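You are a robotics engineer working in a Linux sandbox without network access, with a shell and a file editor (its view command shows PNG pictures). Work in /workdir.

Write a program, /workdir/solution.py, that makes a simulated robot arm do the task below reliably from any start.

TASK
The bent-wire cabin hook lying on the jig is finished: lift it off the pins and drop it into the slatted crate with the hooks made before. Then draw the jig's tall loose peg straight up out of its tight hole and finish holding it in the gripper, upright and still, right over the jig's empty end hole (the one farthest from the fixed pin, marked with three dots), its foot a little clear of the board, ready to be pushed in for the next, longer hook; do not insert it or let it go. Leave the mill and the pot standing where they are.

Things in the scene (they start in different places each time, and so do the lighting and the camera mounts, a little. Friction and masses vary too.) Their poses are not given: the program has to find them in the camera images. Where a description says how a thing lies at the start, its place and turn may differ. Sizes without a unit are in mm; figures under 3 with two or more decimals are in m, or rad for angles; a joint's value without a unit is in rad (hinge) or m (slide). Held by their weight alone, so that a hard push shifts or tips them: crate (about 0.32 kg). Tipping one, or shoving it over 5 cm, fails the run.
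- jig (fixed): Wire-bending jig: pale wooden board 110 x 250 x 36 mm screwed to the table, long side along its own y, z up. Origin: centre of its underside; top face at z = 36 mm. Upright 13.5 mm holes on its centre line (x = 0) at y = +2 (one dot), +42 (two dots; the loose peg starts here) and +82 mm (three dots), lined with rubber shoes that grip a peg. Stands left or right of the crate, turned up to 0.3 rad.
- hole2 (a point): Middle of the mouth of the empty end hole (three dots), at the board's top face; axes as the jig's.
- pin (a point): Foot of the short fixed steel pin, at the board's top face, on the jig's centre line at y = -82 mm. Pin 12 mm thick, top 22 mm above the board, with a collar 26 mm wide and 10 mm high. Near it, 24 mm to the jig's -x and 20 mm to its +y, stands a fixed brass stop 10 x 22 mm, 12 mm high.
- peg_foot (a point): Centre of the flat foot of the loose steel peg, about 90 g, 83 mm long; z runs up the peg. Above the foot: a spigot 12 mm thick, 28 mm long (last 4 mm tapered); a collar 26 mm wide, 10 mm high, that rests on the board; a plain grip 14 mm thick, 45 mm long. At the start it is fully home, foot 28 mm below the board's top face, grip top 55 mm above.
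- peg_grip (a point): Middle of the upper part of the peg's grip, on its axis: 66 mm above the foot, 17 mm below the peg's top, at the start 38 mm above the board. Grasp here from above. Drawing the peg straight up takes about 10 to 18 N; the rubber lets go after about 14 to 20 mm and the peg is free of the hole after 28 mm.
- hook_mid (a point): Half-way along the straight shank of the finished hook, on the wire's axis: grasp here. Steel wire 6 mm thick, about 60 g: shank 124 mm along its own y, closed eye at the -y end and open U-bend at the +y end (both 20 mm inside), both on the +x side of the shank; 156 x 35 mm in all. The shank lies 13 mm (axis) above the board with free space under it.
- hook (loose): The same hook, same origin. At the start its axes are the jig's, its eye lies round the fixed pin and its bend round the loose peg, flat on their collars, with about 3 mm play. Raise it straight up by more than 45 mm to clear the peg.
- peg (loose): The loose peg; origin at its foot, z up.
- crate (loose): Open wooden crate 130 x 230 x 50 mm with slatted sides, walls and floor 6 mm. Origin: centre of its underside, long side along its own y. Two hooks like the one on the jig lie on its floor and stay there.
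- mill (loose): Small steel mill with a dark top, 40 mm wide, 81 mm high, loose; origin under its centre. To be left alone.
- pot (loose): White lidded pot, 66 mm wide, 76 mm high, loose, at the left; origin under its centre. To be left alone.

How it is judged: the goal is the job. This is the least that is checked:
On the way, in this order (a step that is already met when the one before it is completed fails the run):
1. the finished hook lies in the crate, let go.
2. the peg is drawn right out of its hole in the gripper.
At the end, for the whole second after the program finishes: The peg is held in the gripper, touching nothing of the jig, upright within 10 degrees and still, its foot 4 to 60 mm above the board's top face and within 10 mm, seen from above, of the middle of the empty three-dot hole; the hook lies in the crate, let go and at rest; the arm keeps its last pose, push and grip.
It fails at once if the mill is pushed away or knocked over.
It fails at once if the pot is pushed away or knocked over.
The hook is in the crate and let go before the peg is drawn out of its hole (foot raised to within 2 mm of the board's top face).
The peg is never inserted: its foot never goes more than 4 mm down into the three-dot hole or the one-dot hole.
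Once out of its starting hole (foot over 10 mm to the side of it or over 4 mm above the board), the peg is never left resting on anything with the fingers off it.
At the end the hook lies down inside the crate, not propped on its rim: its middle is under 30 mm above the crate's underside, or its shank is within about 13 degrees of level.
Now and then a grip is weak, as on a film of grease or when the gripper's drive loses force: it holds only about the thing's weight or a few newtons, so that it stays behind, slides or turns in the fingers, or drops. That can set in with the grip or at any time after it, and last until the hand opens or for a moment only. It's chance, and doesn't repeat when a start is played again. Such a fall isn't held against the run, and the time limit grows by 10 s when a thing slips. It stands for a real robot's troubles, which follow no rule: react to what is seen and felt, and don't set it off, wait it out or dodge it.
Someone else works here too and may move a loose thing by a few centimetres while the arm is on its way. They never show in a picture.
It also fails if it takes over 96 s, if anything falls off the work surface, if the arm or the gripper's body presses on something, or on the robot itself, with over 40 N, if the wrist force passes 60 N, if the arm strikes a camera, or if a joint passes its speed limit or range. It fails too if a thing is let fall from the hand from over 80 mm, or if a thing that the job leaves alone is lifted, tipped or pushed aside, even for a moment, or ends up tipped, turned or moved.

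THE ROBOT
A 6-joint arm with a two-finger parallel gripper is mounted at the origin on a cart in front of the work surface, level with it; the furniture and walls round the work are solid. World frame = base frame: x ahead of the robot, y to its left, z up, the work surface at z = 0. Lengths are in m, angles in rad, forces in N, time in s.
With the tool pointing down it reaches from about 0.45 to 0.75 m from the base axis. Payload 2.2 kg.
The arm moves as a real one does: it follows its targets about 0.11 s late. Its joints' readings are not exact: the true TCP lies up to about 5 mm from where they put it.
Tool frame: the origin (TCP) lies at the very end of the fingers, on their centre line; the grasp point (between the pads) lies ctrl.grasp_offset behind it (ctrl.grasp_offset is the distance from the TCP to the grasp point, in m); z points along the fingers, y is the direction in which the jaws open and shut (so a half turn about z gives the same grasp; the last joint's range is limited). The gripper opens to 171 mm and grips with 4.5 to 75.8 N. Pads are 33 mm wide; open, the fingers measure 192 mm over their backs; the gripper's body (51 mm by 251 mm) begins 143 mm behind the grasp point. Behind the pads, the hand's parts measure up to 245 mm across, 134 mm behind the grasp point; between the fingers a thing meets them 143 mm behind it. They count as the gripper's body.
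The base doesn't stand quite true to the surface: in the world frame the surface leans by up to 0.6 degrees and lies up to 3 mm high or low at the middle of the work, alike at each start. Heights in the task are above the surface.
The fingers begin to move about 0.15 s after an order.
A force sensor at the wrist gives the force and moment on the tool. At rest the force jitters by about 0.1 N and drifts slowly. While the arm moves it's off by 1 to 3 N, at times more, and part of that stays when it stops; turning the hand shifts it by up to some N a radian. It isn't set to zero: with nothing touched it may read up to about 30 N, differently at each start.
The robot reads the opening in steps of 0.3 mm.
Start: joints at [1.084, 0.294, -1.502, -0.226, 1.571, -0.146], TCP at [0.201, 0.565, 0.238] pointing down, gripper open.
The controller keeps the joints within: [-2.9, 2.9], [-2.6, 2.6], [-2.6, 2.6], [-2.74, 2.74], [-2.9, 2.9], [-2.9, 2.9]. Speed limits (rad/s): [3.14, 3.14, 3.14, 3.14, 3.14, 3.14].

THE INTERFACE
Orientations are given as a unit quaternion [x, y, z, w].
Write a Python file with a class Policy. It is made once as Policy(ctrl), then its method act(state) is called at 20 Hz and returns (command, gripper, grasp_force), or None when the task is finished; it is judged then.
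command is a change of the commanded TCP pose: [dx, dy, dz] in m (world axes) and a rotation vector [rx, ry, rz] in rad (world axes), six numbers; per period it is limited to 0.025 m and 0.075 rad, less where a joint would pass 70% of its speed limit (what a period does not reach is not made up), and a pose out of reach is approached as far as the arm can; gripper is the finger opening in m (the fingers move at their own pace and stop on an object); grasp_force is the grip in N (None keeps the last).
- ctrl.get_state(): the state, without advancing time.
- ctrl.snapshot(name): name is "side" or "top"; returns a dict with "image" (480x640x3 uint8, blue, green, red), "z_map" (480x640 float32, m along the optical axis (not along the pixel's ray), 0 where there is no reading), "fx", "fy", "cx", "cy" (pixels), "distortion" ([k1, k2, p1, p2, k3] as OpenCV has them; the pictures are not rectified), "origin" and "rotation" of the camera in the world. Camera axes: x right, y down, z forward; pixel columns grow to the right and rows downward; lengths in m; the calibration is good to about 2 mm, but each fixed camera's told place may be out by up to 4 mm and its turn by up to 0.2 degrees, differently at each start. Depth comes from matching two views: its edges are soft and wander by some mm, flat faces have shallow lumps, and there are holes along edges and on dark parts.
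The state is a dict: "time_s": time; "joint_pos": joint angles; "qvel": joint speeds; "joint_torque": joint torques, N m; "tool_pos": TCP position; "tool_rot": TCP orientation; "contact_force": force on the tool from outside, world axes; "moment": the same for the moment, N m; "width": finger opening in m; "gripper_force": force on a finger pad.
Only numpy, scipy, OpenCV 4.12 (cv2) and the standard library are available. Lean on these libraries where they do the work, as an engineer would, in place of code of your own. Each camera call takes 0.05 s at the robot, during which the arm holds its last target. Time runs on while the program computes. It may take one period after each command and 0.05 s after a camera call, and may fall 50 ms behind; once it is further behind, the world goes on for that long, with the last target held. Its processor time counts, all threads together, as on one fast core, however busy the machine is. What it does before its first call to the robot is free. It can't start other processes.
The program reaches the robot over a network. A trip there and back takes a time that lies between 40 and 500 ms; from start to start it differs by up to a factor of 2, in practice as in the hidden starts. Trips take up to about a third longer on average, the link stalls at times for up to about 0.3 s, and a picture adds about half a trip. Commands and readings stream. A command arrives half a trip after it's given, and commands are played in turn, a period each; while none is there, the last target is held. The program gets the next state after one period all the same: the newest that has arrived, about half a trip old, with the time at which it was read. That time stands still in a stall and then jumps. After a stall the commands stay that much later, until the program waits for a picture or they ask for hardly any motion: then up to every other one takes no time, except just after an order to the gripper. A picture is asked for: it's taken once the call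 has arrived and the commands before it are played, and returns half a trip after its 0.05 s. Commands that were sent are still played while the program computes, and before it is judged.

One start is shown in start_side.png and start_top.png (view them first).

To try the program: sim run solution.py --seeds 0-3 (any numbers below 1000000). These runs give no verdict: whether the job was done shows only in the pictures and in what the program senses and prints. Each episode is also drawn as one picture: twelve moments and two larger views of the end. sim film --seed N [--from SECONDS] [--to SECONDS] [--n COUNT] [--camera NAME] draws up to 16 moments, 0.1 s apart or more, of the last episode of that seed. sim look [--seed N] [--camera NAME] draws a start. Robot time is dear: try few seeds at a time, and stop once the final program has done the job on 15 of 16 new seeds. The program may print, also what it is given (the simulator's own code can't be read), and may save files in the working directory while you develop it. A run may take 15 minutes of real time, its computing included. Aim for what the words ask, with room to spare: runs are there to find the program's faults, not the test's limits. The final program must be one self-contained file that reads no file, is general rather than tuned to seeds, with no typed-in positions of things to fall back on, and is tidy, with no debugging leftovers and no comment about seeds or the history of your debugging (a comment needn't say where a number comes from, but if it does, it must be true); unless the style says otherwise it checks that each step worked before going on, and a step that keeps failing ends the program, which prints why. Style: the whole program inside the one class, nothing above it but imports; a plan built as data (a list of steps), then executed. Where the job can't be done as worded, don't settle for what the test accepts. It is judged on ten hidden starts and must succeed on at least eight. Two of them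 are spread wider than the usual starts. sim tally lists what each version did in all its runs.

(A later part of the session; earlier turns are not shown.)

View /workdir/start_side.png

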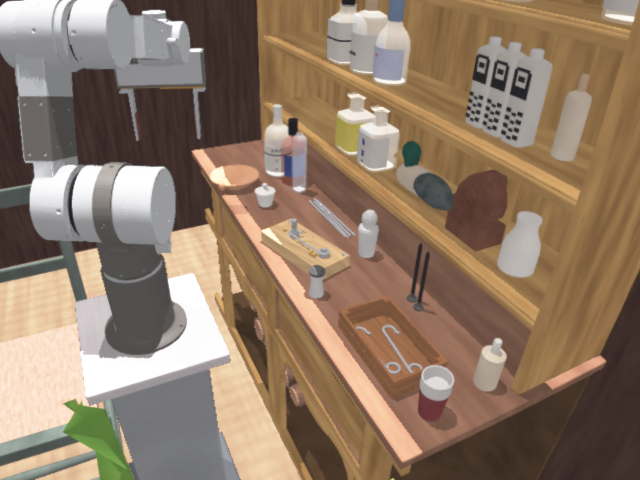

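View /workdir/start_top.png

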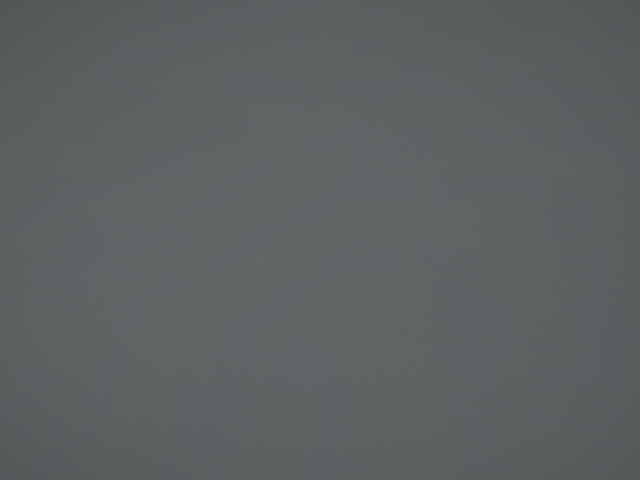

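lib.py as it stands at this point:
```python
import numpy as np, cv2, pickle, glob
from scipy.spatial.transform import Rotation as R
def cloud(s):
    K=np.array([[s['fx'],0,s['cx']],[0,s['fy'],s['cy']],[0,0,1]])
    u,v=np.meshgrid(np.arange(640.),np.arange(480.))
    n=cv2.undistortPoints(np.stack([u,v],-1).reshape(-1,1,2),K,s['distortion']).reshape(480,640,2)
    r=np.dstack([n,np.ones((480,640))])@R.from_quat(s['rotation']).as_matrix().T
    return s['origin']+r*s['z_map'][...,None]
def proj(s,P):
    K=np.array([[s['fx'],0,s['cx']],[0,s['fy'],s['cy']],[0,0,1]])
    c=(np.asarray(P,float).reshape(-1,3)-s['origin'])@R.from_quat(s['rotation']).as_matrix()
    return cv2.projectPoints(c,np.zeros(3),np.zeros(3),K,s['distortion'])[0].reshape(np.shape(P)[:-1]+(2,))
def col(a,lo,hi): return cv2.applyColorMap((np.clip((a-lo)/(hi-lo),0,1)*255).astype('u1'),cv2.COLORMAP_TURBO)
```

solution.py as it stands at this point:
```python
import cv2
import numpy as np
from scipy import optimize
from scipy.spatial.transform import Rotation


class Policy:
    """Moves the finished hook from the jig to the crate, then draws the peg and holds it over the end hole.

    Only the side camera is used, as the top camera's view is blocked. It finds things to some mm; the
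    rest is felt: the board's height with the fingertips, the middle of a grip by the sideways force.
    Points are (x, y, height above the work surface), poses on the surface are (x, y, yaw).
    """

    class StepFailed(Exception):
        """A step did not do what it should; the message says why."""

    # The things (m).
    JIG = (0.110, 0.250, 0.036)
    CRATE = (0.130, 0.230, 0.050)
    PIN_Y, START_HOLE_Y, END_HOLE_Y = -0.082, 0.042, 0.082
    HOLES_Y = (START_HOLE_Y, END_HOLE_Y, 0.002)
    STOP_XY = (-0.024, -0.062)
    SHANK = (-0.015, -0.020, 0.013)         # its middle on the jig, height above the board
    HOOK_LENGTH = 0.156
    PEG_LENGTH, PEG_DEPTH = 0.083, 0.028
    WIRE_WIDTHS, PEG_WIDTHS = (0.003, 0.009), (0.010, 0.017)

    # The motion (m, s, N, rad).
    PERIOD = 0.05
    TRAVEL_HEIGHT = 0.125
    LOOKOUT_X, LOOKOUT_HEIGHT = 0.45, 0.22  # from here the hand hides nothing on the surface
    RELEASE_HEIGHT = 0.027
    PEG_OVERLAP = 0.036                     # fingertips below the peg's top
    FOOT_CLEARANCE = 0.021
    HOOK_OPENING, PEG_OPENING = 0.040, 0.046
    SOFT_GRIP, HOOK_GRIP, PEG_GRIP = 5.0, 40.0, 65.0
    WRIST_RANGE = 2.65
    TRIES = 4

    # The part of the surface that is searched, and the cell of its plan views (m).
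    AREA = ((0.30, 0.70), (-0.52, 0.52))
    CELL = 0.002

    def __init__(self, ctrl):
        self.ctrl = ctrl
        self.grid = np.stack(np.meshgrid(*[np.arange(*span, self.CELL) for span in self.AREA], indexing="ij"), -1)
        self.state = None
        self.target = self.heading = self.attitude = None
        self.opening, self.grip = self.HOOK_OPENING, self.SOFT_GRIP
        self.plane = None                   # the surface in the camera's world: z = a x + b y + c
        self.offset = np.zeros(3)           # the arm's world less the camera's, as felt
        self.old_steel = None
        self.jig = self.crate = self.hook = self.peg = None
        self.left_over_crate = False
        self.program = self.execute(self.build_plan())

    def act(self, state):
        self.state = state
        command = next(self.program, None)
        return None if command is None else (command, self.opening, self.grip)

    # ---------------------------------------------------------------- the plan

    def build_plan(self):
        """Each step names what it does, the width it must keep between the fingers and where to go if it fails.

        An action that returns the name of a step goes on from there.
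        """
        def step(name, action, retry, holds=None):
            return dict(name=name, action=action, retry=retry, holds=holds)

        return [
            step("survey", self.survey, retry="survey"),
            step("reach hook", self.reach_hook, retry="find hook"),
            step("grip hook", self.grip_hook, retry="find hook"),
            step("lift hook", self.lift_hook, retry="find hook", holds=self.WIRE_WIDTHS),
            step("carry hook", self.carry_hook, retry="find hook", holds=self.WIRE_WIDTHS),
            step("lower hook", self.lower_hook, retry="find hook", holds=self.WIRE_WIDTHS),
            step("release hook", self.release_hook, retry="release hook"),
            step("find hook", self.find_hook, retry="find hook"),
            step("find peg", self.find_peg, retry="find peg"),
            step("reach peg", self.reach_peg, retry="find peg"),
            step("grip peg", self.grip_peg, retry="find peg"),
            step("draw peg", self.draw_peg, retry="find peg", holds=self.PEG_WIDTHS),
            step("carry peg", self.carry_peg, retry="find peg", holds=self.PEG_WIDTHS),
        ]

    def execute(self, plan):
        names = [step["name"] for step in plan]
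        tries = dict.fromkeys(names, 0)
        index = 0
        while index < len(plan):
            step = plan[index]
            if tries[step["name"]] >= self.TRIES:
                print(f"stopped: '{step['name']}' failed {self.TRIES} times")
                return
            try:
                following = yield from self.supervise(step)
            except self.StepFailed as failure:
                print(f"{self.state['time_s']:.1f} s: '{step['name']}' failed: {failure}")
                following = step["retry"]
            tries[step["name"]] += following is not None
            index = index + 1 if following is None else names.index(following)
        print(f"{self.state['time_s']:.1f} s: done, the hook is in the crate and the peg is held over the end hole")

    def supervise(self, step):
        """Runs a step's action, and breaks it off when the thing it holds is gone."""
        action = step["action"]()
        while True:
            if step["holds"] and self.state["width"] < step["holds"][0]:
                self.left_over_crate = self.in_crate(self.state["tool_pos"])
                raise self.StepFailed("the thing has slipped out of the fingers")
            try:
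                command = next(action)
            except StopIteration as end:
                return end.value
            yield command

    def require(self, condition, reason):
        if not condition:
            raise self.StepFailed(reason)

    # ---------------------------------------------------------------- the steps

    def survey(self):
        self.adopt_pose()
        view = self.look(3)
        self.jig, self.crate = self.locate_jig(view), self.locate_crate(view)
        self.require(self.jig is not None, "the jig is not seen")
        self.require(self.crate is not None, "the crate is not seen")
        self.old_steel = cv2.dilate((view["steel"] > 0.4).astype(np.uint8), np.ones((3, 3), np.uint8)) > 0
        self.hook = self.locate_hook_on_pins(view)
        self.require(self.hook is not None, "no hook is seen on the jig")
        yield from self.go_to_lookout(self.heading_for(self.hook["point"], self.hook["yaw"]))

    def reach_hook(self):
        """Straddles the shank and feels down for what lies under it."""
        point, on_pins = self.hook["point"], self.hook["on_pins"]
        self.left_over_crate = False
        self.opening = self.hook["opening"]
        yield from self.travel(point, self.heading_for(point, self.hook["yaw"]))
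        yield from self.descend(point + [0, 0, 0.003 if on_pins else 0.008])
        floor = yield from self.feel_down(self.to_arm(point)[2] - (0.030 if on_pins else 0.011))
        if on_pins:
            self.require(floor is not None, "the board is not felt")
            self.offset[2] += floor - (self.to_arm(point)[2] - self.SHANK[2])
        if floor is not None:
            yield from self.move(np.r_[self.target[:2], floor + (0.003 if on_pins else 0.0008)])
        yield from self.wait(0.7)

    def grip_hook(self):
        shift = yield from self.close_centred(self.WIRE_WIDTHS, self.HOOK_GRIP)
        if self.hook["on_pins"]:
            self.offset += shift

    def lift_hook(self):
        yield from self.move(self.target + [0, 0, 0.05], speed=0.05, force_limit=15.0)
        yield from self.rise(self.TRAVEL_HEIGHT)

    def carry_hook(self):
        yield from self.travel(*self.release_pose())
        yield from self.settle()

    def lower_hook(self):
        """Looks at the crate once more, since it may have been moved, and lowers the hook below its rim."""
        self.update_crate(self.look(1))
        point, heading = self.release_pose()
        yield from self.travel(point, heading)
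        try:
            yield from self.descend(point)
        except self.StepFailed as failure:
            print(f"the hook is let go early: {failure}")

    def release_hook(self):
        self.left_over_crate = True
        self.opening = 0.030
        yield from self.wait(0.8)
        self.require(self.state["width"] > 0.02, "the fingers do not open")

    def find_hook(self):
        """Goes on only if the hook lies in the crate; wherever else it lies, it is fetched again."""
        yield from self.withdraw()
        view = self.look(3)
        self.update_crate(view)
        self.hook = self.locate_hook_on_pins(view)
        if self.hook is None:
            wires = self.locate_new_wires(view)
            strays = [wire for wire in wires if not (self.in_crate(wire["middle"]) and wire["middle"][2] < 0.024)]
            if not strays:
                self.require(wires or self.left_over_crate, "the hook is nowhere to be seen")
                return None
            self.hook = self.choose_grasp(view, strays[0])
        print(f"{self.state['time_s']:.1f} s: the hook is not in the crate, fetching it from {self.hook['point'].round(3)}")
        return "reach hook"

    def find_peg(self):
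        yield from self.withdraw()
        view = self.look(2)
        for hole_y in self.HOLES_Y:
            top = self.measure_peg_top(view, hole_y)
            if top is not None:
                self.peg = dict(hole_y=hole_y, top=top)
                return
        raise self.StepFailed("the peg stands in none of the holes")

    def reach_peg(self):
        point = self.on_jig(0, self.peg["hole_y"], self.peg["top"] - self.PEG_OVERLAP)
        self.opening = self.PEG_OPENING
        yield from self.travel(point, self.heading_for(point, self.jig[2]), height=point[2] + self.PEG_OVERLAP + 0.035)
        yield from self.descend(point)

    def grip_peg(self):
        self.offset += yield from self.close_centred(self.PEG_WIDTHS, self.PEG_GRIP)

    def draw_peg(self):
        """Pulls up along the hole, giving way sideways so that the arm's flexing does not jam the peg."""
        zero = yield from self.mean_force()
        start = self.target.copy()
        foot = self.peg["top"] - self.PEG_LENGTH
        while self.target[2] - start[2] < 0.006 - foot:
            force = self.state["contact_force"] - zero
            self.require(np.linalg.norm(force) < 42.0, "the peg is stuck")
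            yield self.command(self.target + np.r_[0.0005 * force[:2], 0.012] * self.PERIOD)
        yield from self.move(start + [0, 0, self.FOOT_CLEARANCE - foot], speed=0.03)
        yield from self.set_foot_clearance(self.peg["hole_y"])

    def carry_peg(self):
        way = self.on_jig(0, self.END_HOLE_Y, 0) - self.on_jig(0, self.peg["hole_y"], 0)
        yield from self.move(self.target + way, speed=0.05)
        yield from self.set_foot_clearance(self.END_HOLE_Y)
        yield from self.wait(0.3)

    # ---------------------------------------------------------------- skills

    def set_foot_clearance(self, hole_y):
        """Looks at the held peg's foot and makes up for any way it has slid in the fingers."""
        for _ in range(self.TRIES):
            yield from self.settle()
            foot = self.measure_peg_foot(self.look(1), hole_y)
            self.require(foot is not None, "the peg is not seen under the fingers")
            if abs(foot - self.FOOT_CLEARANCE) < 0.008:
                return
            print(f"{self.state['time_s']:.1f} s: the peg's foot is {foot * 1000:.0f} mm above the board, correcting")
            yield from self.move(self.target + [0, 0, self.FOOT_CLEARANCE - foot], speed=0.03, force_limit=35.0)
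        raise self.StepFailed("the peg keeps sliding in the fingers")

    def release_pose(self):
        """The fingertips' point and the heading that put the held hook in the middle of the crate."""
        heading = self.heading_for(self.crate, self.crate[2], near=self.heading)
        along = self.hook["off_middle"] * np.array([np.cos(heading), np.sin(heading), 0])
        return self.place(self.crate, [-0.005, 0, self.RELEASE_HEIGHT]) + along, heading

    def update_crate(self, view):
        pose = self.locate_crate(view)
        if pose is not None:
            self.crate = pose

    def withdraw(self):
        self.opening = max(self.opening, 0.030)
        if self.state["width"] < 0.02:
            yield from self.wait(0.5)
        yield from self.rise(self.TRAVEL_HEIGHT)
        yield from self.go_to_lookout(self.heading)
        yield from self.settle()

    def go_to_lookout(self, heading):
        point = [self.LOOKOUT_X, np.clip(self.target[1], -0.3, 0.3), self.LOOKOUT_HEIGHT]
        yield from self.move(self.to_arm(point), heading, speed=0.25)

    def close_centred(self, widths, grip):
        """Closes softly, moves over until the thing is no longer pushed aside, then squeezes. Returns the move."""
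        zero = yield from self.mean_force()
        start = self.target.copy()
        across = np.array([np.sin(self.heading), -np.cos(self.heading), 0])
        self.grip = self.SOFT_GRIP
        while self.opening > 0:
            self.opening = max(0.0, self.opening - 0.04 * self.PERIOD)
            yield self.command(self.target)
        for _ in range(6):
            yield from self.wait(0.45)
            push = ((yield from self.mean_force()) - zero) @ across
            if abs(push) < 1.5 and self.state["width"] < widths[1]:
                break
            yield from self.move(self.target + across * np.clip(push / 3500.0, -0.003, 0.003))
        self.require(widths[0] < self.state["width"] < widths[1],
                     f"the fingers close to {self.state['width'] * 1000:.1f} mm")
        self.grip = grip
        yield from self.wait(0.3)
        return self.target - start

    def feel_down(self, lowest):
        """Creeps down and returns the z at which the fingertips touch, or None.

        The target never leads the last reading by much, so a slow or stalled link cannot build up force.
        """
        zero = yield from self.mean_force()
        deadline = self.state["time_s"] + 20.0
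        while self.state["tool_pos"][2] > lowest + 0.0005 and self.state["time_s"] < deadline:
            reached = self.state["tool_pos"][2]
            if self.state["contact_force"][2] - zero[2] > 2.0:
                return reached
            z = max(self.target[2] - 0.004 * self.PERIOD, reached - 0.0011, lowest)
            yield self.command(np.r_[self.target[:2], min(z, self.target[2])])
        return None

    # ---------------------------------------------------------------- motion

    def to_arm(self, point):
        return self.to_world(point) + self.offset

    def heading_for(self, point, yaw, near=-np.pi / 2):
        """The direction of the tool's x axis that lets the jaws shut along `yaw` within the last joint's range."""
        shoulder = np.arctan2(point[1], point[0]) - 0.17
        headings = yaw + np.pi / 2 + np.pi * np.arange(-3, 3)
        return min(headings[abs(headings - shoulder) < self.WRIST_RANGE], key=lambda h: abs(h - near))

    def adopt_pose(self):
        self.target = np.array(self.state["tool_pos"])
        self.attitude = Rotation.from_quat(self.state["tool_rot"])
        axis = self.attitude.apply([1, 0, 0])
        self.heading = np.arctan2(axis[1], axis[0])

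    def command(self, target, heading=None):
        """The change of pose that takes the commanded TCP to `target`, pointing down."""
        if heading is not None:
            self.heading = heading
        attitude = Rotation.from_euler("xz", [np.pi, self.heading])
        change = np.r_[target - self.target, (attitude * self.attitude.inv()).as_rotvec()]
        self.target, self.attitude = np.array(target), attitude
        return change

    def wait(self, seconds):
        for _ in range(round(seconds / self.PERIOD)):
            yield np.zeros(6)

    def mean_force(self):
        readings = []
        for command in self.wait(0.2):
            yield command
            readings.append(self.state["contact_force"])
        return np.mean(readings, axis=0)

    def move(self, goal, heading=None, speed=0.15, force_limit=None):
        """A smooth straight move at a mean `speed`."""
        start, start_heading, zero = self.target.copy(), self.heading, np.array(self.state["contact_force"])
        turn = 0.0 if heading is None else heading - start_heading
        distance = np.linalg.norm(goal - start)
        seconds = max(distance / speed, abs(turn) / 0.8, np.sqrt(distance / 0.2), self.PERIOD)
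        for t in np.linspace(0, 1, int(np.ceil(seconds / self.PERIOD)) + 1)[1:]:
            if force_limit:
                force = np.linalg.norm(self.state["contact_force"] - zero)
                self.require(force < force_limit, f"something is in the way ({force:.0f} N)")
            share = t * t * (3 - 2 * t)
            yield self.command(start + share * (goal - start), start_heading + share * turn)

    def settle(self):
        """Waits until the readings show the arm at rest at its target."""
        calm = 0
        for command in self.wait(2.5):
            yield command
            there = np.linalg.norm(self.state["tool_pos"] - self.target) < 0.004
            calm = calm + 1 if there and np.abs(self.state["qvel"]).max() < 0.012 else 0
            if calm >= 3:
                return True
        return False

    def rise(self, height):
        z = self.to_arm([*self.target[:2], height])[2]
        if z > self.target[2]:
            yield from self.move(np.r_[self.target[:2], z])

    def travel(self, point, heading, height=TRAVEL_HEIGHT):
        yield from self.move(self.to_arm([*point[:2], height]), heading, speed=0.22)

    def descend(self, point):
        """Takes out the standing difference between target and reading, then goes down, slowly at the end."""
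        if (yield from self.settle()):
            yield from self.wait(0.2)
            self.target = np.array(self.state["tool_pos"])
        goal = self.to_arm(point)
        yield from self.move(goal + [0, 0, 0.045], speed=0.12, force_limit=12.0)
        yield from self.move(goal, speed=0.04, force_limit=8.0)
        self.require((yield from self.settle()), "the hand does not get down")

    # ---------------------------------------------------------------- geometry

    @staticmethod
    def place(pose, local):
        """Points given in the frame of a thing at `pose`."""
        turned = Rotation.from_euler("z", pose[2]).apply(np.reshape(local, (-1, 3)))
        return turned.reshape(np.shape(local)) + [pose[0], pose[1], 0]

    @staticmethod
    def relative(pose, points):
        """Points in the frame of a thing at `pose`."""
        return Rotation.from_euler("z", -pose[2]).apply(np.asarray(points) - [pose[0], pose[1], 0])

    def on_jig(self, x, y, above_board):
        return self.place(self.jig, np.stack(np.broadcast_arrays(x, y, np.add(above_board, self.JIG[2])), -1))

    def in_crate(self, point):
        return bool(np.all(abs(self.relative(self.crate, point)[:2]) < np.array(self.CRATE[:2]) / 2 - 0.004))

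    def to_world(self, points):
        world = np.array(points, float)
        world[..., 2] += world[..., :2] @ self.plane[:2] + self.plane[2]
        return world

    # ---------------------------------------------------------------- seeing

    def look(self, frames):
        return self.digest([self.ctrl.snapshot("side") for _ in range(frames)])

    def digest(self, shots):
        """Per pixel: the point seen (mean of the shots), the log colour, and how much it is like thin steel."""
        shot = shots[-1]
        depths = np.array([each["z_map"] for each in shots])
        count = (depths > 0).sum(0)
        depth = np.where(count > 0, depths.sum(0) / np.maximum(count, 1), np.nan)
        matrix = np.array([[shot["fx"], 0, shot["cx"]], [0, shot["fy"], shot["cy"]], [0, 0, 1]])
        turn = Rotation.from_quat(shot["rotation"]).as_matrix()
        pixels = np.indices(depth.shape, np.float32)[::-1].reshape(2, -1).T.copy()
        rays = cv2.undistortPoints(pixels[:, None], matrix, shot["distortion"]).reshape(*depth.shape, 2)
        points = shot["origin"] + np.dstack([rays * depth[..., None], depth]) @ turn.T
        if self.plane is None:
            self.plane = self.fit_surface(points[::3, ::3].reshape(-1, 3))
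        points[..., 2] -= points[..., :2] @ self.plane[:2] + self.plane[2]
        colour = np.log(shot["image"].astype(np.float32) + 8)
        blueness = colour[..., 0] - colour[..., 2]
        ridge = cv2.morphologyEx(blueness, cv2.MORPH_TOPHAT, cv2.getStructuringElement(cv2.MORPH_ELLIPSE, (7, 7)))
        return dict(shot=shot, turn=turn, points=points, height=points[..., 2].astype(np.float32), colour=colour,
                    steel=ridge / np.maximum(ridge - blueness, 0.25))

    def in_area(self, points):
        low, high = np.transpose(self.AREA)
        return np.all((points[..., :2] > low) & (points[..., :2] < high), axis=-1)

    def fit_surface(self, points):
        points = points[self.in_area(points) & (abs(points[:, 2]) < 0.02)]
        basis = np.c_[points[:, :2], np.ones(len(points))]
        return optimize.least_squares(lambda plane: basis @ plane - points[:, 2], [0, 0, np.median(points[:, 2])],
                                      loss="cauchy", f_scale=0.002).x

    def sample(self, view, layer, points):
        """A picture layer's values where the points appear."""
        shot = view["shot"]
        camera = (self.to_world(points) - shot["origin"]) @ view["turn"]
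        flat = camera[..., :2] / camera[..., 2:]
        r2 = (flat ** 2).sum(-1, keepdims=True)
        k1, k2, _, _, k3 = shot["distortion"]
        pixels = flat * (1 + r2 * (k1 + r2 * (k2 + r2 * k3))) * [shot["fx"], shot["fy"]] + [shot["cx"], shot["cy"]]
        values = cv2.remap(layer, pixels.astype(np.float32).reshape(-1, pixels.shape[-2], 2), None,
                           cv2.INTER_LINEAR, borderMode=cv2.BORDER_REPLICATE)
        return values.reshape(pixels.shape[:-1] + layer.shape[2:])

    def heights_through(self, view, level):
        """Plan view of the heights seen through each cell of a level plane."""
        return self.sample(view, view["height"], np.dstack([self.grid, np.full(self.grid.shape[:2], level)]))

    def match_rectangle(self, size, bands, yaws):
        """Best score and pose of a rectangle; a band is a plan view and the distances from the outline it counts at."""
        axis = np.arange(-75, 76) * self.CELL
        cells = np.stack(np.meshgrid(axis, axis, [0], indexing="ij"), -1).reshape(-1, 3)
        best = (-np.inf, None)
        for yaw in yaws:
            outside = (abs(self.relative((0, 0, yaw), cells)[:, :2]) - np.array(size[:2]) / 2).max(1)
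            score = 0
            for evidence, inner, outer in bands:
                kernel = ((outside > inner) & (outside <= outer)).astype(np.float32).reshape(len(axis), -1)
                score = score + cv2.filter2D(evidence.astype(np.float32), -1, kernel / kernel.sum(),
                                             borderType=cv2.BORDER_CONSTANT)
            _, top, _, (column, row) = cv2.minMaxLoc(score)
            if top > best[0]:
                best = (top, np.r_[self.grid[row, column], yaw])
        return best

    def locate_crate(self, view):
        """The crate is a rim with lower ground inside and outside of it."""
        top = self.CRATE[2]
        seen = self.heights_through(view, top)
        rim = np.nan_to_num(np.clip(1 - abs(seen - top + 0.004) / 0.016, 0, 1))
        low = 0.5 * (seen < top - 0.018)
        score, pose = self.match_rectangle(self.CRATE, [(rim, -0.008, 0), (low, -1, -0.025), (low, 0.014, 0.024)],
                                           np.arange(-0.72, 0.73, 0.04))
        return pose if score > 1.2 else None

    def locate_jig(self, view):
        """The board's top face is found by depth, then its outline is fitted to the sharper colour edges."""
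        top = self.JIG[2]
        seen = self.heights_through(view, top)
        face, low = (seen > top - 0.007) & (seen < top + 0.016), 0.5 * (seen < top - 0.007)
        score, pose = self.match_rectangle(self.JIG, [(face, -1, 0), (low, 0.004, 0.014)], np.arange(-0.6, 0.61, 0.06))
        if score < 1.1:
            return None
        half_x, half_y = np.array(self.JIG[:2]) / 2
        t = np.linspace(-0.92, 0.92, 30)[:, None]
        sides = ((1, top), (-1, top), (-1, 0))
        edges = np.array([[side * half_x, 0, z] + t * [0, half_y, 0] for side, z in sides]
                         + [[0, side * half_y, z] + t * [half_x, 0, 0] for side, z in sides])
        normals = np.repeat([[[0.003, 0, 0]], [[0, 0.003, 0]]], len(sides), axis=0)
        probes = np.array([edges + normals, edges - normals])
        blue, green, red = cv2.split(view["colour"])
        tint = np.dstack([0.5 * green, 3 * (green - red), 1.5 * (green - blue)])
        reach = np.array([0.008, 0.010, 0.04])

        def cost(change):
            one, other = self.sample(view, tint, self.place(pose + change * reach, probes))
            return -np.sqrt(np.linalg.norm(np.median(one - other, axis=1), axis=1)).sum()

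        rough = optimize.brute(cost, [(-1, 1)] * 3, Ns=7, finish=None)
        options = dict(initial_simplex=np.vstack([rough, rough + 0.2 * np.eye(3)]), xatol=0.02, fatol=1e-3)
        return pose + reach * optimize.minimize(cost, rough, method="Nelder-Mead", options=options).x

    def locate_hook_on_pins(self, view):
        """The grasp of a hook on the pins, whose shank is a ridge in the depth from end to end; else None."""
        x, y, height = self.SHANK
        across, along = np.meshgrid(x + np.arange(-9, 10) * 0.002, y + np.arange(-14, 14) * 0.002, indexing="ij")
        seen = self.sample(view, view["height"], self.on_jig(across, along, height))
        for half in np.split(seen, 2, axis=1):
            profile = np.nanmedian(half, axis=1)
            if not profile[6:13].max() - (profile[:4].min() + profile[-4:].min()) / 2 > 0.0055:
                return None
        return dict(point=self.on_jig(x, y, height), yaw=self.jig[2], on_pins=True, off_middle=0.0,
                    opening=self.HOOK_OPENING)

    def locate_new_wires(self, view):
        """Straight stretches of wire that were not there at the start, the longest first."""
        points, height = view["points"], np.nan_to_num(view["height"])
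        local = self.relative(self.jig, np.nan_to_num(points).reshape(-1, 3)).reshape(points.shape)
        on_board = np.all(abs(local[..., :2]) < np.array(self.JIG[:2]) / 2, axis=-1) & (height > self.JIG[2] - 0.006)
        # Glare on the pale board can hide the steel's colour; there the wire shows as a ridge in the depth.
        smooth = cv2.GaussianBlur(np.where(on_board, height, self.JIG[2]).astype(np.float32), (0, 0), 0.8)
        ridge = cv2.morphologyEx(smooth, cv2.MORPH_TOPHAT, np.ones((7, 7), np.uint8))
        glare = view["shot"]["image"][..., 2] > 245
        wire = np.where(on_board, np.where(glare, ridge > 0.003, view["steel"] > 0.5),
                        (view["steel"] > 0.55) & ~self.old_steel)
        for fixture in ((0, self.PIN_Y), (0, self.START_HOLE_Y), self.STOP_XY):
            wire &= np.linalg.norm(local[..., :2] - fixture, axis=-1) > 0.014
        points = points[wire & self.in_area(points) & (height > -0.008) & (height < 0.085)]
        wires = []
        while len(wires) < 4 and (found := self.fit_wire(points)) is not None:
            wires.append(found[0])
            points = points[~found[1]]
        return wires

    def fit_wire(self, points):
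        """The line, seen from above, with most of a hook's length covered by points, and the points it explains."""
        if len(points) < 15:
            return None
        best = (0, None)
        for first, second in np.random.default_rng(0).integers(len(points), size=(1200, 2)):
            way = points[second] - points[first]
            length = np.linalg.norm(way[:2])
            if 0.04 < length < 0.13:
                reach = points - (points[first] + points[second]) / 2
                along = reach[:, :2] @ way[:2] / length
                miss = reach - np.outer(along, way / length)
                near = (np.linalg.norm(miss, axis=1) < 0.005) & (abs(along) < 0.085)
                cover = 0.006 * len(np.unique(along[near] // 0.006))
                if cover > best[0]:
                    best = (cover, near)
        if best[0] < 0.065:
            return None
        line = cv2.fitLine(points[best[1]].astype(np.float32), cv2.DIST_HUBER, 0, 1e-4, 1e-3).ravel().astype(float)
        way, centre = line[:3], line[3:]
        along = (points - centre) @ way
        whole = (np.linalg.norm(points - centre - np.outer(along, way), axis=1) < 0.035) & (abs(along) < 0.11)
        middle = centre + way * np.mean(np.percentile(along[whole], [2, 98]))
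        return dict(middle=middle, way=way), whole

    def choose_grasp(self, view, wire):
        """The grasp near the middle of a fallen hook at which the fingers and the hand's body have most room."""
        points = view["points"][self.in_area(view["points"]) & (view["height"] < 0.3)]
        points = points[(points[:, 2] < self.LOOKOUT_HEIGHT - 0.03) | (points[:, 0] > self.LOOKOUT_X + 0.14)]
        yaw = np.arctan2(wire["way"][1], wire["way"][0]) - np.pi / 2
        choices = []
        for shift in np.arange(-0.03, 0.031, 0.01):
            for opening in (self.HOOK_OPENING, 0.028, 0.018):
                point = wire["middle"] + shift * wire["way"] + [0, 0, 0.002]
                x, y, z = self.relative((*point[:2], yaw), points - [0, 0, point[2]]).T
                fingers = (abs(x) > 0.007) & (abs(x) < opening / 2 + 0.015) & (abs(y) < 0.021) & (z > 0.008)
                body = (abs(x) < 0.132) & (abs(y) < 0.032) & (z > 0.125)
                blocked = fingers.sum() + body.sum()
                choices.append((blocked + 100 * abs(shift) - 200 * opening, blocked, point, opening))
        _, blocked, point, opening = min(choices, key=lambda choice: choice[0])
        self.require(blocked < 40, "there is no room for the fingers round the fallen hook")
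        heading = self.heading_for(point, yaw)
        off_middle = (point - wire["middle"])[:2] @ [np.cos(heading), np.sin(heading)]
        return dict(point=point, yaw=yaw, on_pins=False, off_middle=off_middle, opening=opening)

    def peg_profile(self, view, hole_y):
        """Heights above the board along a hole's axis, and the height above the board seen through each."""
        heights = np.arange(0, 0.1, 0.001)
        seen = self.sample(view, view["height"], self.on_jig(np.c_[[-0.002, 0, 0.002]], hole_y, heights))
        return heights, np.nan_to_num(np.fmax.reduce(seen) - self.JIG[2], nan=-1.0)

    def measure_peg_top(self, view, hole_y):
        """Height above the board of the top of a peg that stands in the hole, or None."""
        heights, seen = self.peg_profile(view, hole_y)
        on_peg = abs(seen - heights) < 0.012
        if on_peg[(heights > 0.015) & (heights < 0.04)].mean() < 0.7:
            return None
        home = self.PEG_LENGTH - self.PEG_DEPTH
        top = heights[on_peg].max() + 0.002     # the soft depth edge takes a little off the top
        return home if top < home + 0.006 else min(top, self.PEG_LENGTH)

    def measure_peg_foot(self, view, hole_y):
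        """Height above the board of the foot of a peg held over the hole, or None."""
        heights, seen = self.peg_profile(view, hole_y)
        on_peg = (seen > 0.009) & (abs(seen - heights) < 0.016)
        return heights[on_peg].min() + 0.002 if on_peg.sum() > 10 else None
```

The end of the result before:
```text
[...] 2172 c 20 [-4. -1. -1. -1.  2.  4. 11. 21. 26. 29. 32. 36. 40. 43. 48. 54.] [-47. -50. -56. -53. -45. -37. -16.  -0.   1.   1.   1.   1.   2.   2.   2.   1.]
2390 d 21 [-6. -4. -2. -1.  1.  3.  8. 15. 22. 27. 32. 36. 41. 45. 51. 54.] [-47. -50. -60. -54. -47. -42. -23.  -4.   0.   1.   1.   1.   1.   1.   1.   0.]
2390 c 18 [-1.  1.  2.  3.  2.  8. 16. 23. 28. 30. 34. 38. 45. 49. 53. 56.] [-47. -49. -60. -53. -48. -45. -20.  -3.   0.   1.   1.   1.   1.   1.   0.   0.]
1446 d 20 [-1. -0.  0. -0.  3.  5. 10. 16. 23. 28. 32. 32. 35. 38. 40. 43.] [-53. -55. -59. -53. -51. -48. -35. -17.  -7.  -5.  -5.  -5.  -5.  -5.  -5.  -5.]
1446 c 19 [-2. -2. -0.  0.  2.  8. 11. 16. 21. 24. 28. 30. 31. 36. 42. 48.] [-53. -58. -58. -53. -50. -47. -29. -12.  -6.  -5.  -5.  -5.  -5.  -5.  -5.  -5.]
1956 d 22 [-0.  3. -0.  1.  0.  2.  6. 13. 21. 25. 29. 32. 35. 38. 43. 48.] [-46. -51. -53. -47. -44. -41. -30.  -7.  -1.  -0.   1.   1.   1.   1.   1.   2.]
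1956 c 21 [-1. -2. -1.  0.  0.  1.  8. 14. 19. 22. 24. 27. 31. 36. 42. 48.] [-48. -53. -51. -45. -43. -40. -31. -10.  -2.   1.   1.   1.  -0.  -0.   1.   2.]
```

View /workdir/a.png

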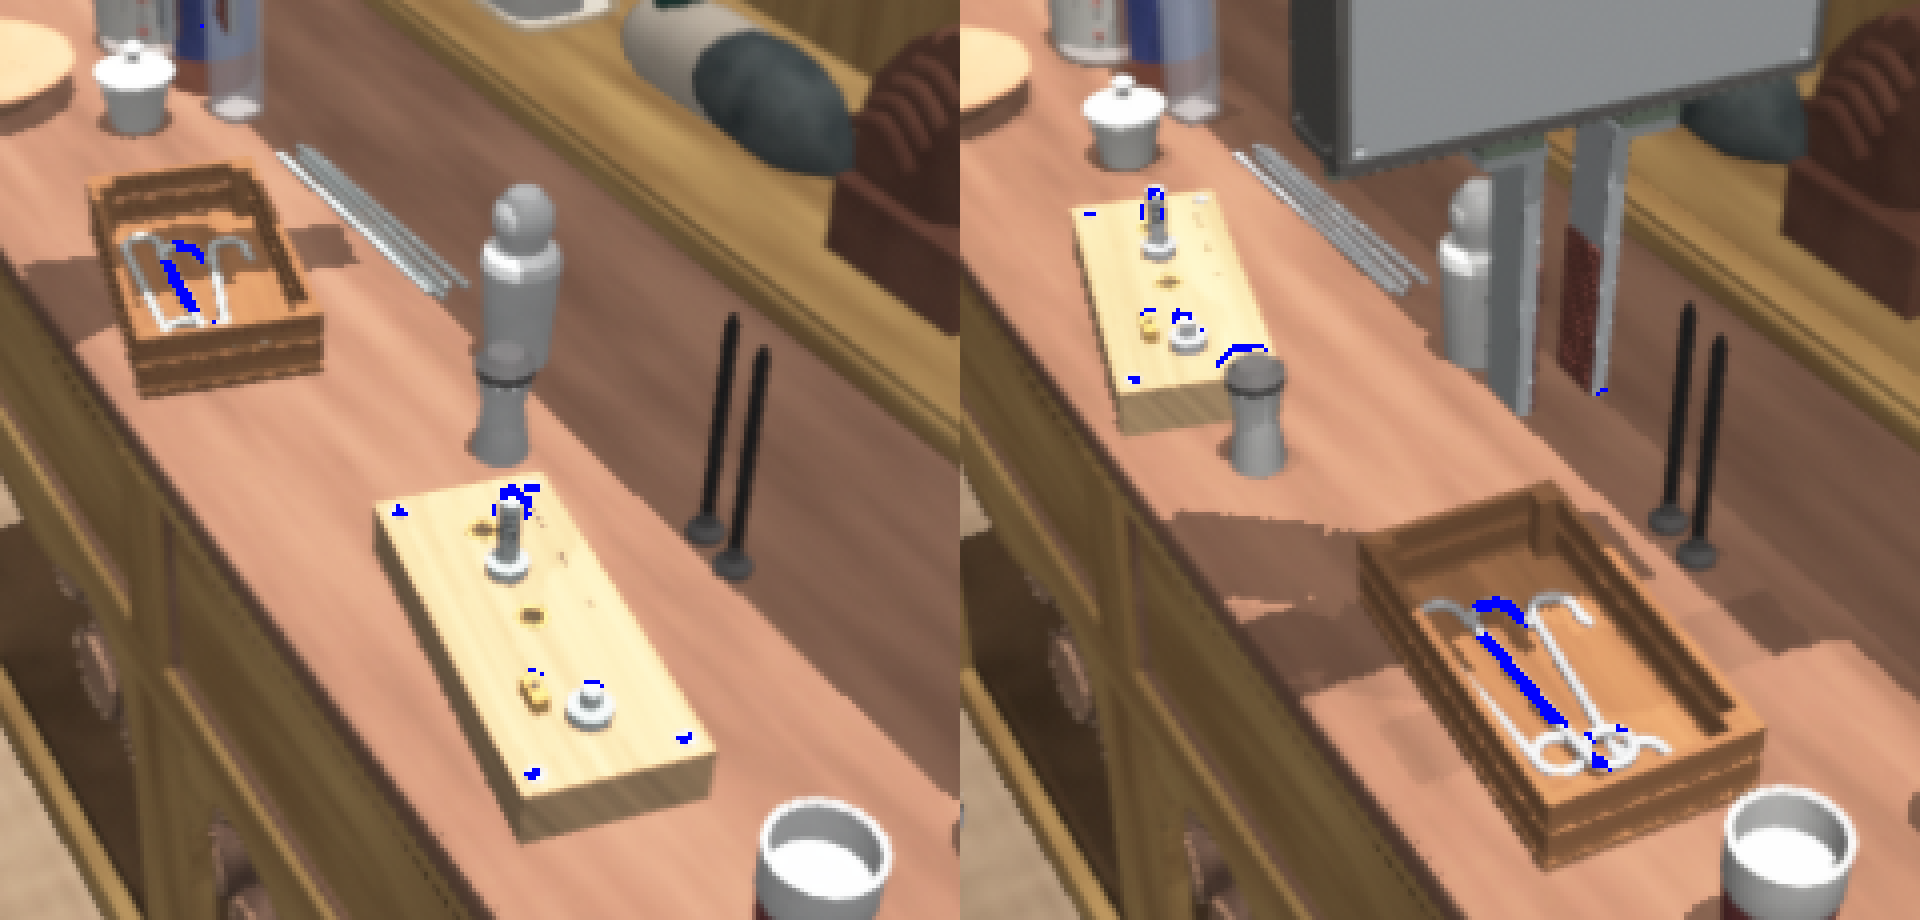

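```bash
cd /workdir; cat > ed.py <<'E'
s=open('solution.py').read()
def rep(a,b):
    global s
    assert s.count(a)==1,a
    s=s.replace(a,b)
def between(a,b,new):
    global s
    i=s.index(a);j=s.index(b,i);s=s[:i]+new+s[j:]
rep('''    # The things (m).''','''    class Slipped(StepFailed):
        """What the hand held is gone."""

    # The things (m).''')
rep("    HOOK_LENGTH = 0.156\n","")
between('        """Each step names what','    def require(','''        """A step has an action, the step to go to if it fails, and perhaps a thing that must stay in the hand.

        An action that returns the name of a step goes on from there.
        """
        def step(name, action, retry=None, holds=None):
            return dict(name=name, action=action, retry=retry or name, holds=holds)

        hook = dict(width=self.WIRE_WIDTHS[0], if_lost="find hook")
        peg = dict(width=self.PEG_WIDTHS[0], if_lost="find peg")
        return [
            step("survey", self.survey),
            step("reach hook", self.reach_hook, retry="find hook"),
            step("grip hook", self.grip_hook, retry="find hook"),
            step("unhook", self.unhook, retry="find hook", holds=hook),
            step("carry hook", self.carry_hook, holds=hook),
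            step("lower hook", self.lower_hook, retry="release hook", holds=hook),
            step("release hook", self.release_hook),
            step("find hook", self.find_hook),
            step("find peg", self.find_peg),
            step("reach peg", self.reach_peg, retry="find peg"),
            step("grip peg", self.grip_peg, retry="find peg"),
            step("loosen peg", self.loosen_peg, retry="find peg", holds=peg),
            step("lift peg", self.lift_peg, holds=peg),
            step("carry peg", self.carry_peg, holds=peg),
        ]

    def execute(self, plan):
        names = [step["name"] for step in plan]
        setbacks = dict.fromkeys(names, 0)
        index = 0
        while index < len(plan):
            step = plan[index]
            if setbacks[step["name"]] >= self.TRIES:
                self.report(f"stopped, '{step['name']}' has failed {self.TRIES} times")
                return
            try:
                following = yield from self.supervise(step)
            except self.StepFailed as failure:
                self.report(f"'{step['name']}' failed: {failure}")
                following = step["holds"]["if_lost"] if isinstance(failure, self.Slipped) else step["retry"]
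            setbacks[step["name"]] += following is not None
            index = index + 1 if following is None else names.index(following)
        self.report("done, the hook is in the crate and the peg is held over the end hole")

    def supervise(self, step):
        """Runs a step's action, and breaks it off when the thing it holds is gone."""
        action = step["action"]()
        while True:
            if step["holds"] and self.state["width"] < step["holds"]["width"]:
                self.left_over_crate = self.in_crate(self.state["tool_pos"])
                raise self.Slipped("the thing has slipped out of the fingers")
            try:
                command = next(action)
            except StopIteration as end:
                return end.value
            yield command

    def report(self, text):
        print(f"{self.state['time_s']:.1f} s: {text}")

''')
between('    def lift_hook(','    def release_hook(','''    def unhook(self):
        yield from self.move(self.target + [0, 0, 0.05], speed=0.05, force_limit=15.0)

    def carry_hook(self):
        yield from self.rise(self.TRAVEL_HEIGHT)
        yield from self.travel(*self.release_pose())
        self.require((yield from self.settle()), "the hand does not get over the crate")

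    def lower_hook(self):
        """Looks at the crate once more, since it may have been moved, and lowers the hook below its rim."""
        self.update_crate(self.look(1))
        point, heading = self.release_pose()
        yield from self.travel(point, heading)
        yield from self.descend(point)

''')
rep('''        self.left_over_crate = True
        self.opening = 0.030
''','''        height = self.target[2] - self.to_arm([*self.target[:2], 0])[2]
        if height > self.CRATE[2] + 0.02:
            return "lower hook"
        self.left_over_crate = True
        self.opening = 0.030
''')
rep('''        print(f"{self.state['time_s']:.1f} s: the hook is not in the crate, fetching it from {self.hook['point'].round(3)}")''','''        self.report(f"the hook is not in the crate, fetching it from {self.hook['point'].round(3)}")''')
between('    def grip_peg(','    def release_pose(','''    def grip_peg(self):
        self.offset += yield from self.close_centred(self.PEG_WIDTHS, self.PEG_GRIP)
        foot = self.peg["top"] - self.PEG_LENGTH
        self.peg["clear"] = self.target + [0, 0, self.FOOT_CLEARANCE - foot]

    def loosen_peg(self):
        """Pulls until the foot is just inside the hole's mouth, where the peg can still be gripped anew.

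        The hand gives way sideways, so that the arm's flexing under the load does not jam the peg.
        """
        zero = yield from self.mean_force()
        start = self.state["tool_pos"][2]
        at_home = self.peg["top"] <= self.PEG_LENGTH - self.PEG_DEPTH
        pull = 0.0
        while self.target[2] < self.peg["clear"][2] - self.FOOT_CLEARANCE - 0.002:
            force = self.state["contact_force"] - zero
            pull = max(pull, -force[2])
            self.require(np.linalg.norm(force) < 45.0, "the peg is stuck")
            self.require(pull > 5.0 or not at_home or self.state["tool_pos"][2] < start + 0.010,
                         "the fingers slide up the peg")
            self.require(self.grip_is_firm(), "the grip has gone weak")
            yield self.command(self.target + np.r_[0.0005 * force[:2], 0.012] * self.PERIOD)

    def lift_peg(self):
        yield from self.move(self.peg["clear"], speed=0.025, force_limit=45.0)
        yield from self.set_foot_clearance(self.peg["hole_y"])

    def carry_peg(self):
        way = self.on_jig(0, self.END_HOLE_Y, 0) - self.on_jig(0, self.peg["hole_y"], 0)
        yield from self.move(self.peg["clear"] + way, speed=0.05, force_limit=12.0)
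        yield from self.set_foot_clearance(self.END_HOLE_Y)

    # ---------------------------------------------------------------- skills

    def set_foot_clearance(self, hole_y):
        """Looks at the held peg's foot; if it has slid in the fingers, the next try makes up for that."""
        self.require((yield from self.settle()), "the hand does not come to rest")
        foot = self.measure_peg_foot(self.look(2), hole_y)
        yield from self.wait(0.1)
        self.require(foot is not None, "the peg is not seen under the fingers")
        if abs(foot - self.FOOT_CLEARANCE) > 0.008:
            self.peg["clear"][2] += self.FOOT_CLEARANCE - foot
            raise self.StepFailed(f"the peg's foot is {foot * 1000:.0f} mm above the board")

''')
between('    def close_centred(','    def feel_down(','''    def grip_is_firm(self):
        return self.state["gripper_force"] > 0.8 * self.grip

    def close_centred(self, widths, grip):
        """Grips, and grips anew if the pads' force stays low. Returns how far the hand moved over."""
        start, opening = self.target.copy(), self.opening
        for _ in range(self.TRIES):
            yield from self.close_softly(widths)
            self.grip = grip
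            for command in self.wait(1.3):
                yield command
                if self.grip_is_firm():
                    return self.target - start
            self.report(f"the grip is weak ({self.state['gripper_force']:.0f} N), gripping anew")
            self.opening = min(opening, widths[1] + 0.012)
            yield from self.wait(0.8)
        raise self.StepFailed("the grip stays weak")

    def close_softly(self, widths):
        """Closes with little force and moves over until the thing is no longer pushed aside."""
        zero = yield from self.mean_force()
        across = np.array([np.sin(self.heading), -np.cos(self.heading), 0])
        self.grip = self.SOFT_GRIP
        while self.opening > 0:
            self.opening = max(0.0, self.opening - 0.04 * self.PERIOD)
            yield np.zeros(6)
        for _ in range(6):
            yield from self.wait(0.45)
            push = ((yield from self.mean_force()) - zero) @ across
            if abs(push) < 1.5 and self.state["width"] < widths[1]:
                break
            yield from self.move(self.target + across * np.clip(push / 3500.0, -0.003, 0.003))
        self.require(widths[0] < self.state["width"] < widths[1],
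                     f"the fingers close to {self.state['width'] * 1000:.1f} mm")

''')
rep("steel=ridge / np","blueness=blueness, steel=ridge / np")
between('''        for fixture in ((0''','''        best = (0, None)''','''        for fixture in ((0, self.PIN_Y), (0, self.START_HOLE_Y), self.STOP_XY):
            wire &= np.linalg.norm(local[..., :2] - fixture, axis=-1) > 0.016
        # The depth round tall things is smeared along the line of sight, which would pass for a wire.
        tall = cv2.morphologyEx((height > 0.065).astype(np.uint8), cv2.MORPH_OPEN, np.ones((3, 3), np.uint8))
        wire &= cv2.dilate(tall, np.ones((11, 11), np.uint8)) == 0
        wire &= self.in_area(points) & (height > -0.008) & (height < 0.085)
        points, pixels = points[wire], np.argwhere(wire)
        wires = []
        while len(wires) < 4 and (found := self.fit_wire(points, pixels)) is not None:
            wires.append(found[0])
            points, pixels = points[~found[1]], pixels[~found[1]]
        return wires

    def fit_wire(self, points, pixels):
        """The line that is best covered, in space and in the picture, and the points that belong to its hook."""
        if len(points) < 15:
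            return None
''')
rep('''            if 0.04 < length < 0.13:''','''            if 0.04 < length < 0.13 and abs(way[2]) < 0.6 * length:''')
rep('''                if cover > best[0]:''','''                if cover > best[0] and max(len(np.unique(each)) for each in pixels[near].T) >= 14:''')
between('    def peg_profile(','    def measure_peg_top','''    def peg_profile(self, view, hole_y):
        """Heights above the board along a hole's axis, and the height above the board seen through each."""
        heights = np.arange(0, 0.1, 0.001)
        seen = self.sample(view, view["height"], self.on_jig(np.c_[[-0.002, 0, 0.002]], hole_y, heights))
        return heights, np.fmax.reduce(seen) - self.JIG[2]

''')
s=s[:s.index('    def measure_peg_foot')]+'''    def measure_peg_foot(self, view, hole_y):
        """Height above the board of the foot of a peg held over the hole, or None.

        The peg begins where the colour is steel's and the depth, unless it has a hole there, leaves the board.
        """
        heights, seen = self.peg_profile(view, hole_y)
        blueness = self.sample(view, view["blueness"], self.on_jig(0, hole_y, heights))
        at_axis = abs(seen - heights) < 0.016
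        on_peg = (blueness > -0.25) & (np.isnan(seen) | (at_axis & (seen > 0.008)))
        if (on_peg & at_axis).sum() < 10:
            return None
        return heights[np.argmax(np.convolve(on_peg, np.ones(4), "valid") == 4)] + 0.001
'''
open('solution.py','w').write(s)
E
python3 ed.py; cat > a.py <<'E'
from lib import *
import solution
np.set_printoptions(precision=3,suppress=True,linewidth=250)
for f in sorted(glob.glob('d/r*.pkl')):
    d=pickle.load(open(f,'rb'));p=solution.Policy(None);v=p.digest(d['views'][0][2]);p.jig=d['jig'];p.crate=d['crate'];p.old_steel=cv2.dilate((v["steel"] > 0.4).astype(np.uint8), np.ones((3, 3), np.uint8)) > 0
    r=[]
    for t,_,sh in d['views'][1:]:
        v=p.digest(sh)
        if t=='find hook': r.append((p.locate_hook_on_pins(v),[('in' if p.in_crate(w['middle']) else 'STRAY',int(w['middle'][2]*1000)) for w in p.locate_new_wires(v)]))
        if t=='find peg': r.append([p.measure_peg_top(v,y) for y in p.HOLES_Y])
        if t in('draw peg','carry peg'): r.append(round(1000*p.measure_peg_foot(v,.042 if t[0]=='d' else .082)))
    print(f[-8:-4],r)
E
python3 a.py
```

```text
2466 [(None, [('in', 9), ('in', 11)]), [0.05500000000000001, None, None], 19, 18]
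1708 [(None, [('in', 12)]), [0.05500000000000001, None, None], 22, 21]
2736 [(None, [('in', 9), ('in', 6)]), [0.05500000000000001, None, None], 19, 19]
2648 [(None, [('in', 12)]), [0.05500000000000001, None, None], 20, 19]
2086 [(None, [('in', 10)]), [0.05500000000000001, None, None], 22, 22]
1336 [(None, [('in', 16)]), [0.05500000000000001, None, None], 20, 20]
1755 [(None, [('in', 10)]), [0.05500000000000001, None, None], 20, 19]
2456 [(None, [('in', 10)]), [0.05500000000000001, None, None], 20, 19]
2544 [(None, [('in', 10)]), [0.05500000000000001, None, None], 21, 20]
2888 [(None, [('in', 12)]), [0.05500000000000001, None, None], 20, 12, 14]
1522 [(None, [('in', 7), ('in', 9)]), [0.05500000000000001, None, None], 19, 18]
2109 [(None, [('in', 4)]), (None, [('in', 5)]), [0.05500000000000001, None, None], 19, 19]
2172 [(None, [('in', 9)]), [0.05500000000000001, None, None], 18, 19]
2390 [(None, [('in', 8)]), [0.05500000000000001, None, None], 20, 19]
1446 [(None, [('in', 9)]), [0.05500000000000001, None, None], 21, 20]
1956 [(None, [('in', 11)]), (None, [('in', 11)]), [0.05500000000000001, None, None], [0.05500000000000001, None, None], 20, 20]
```

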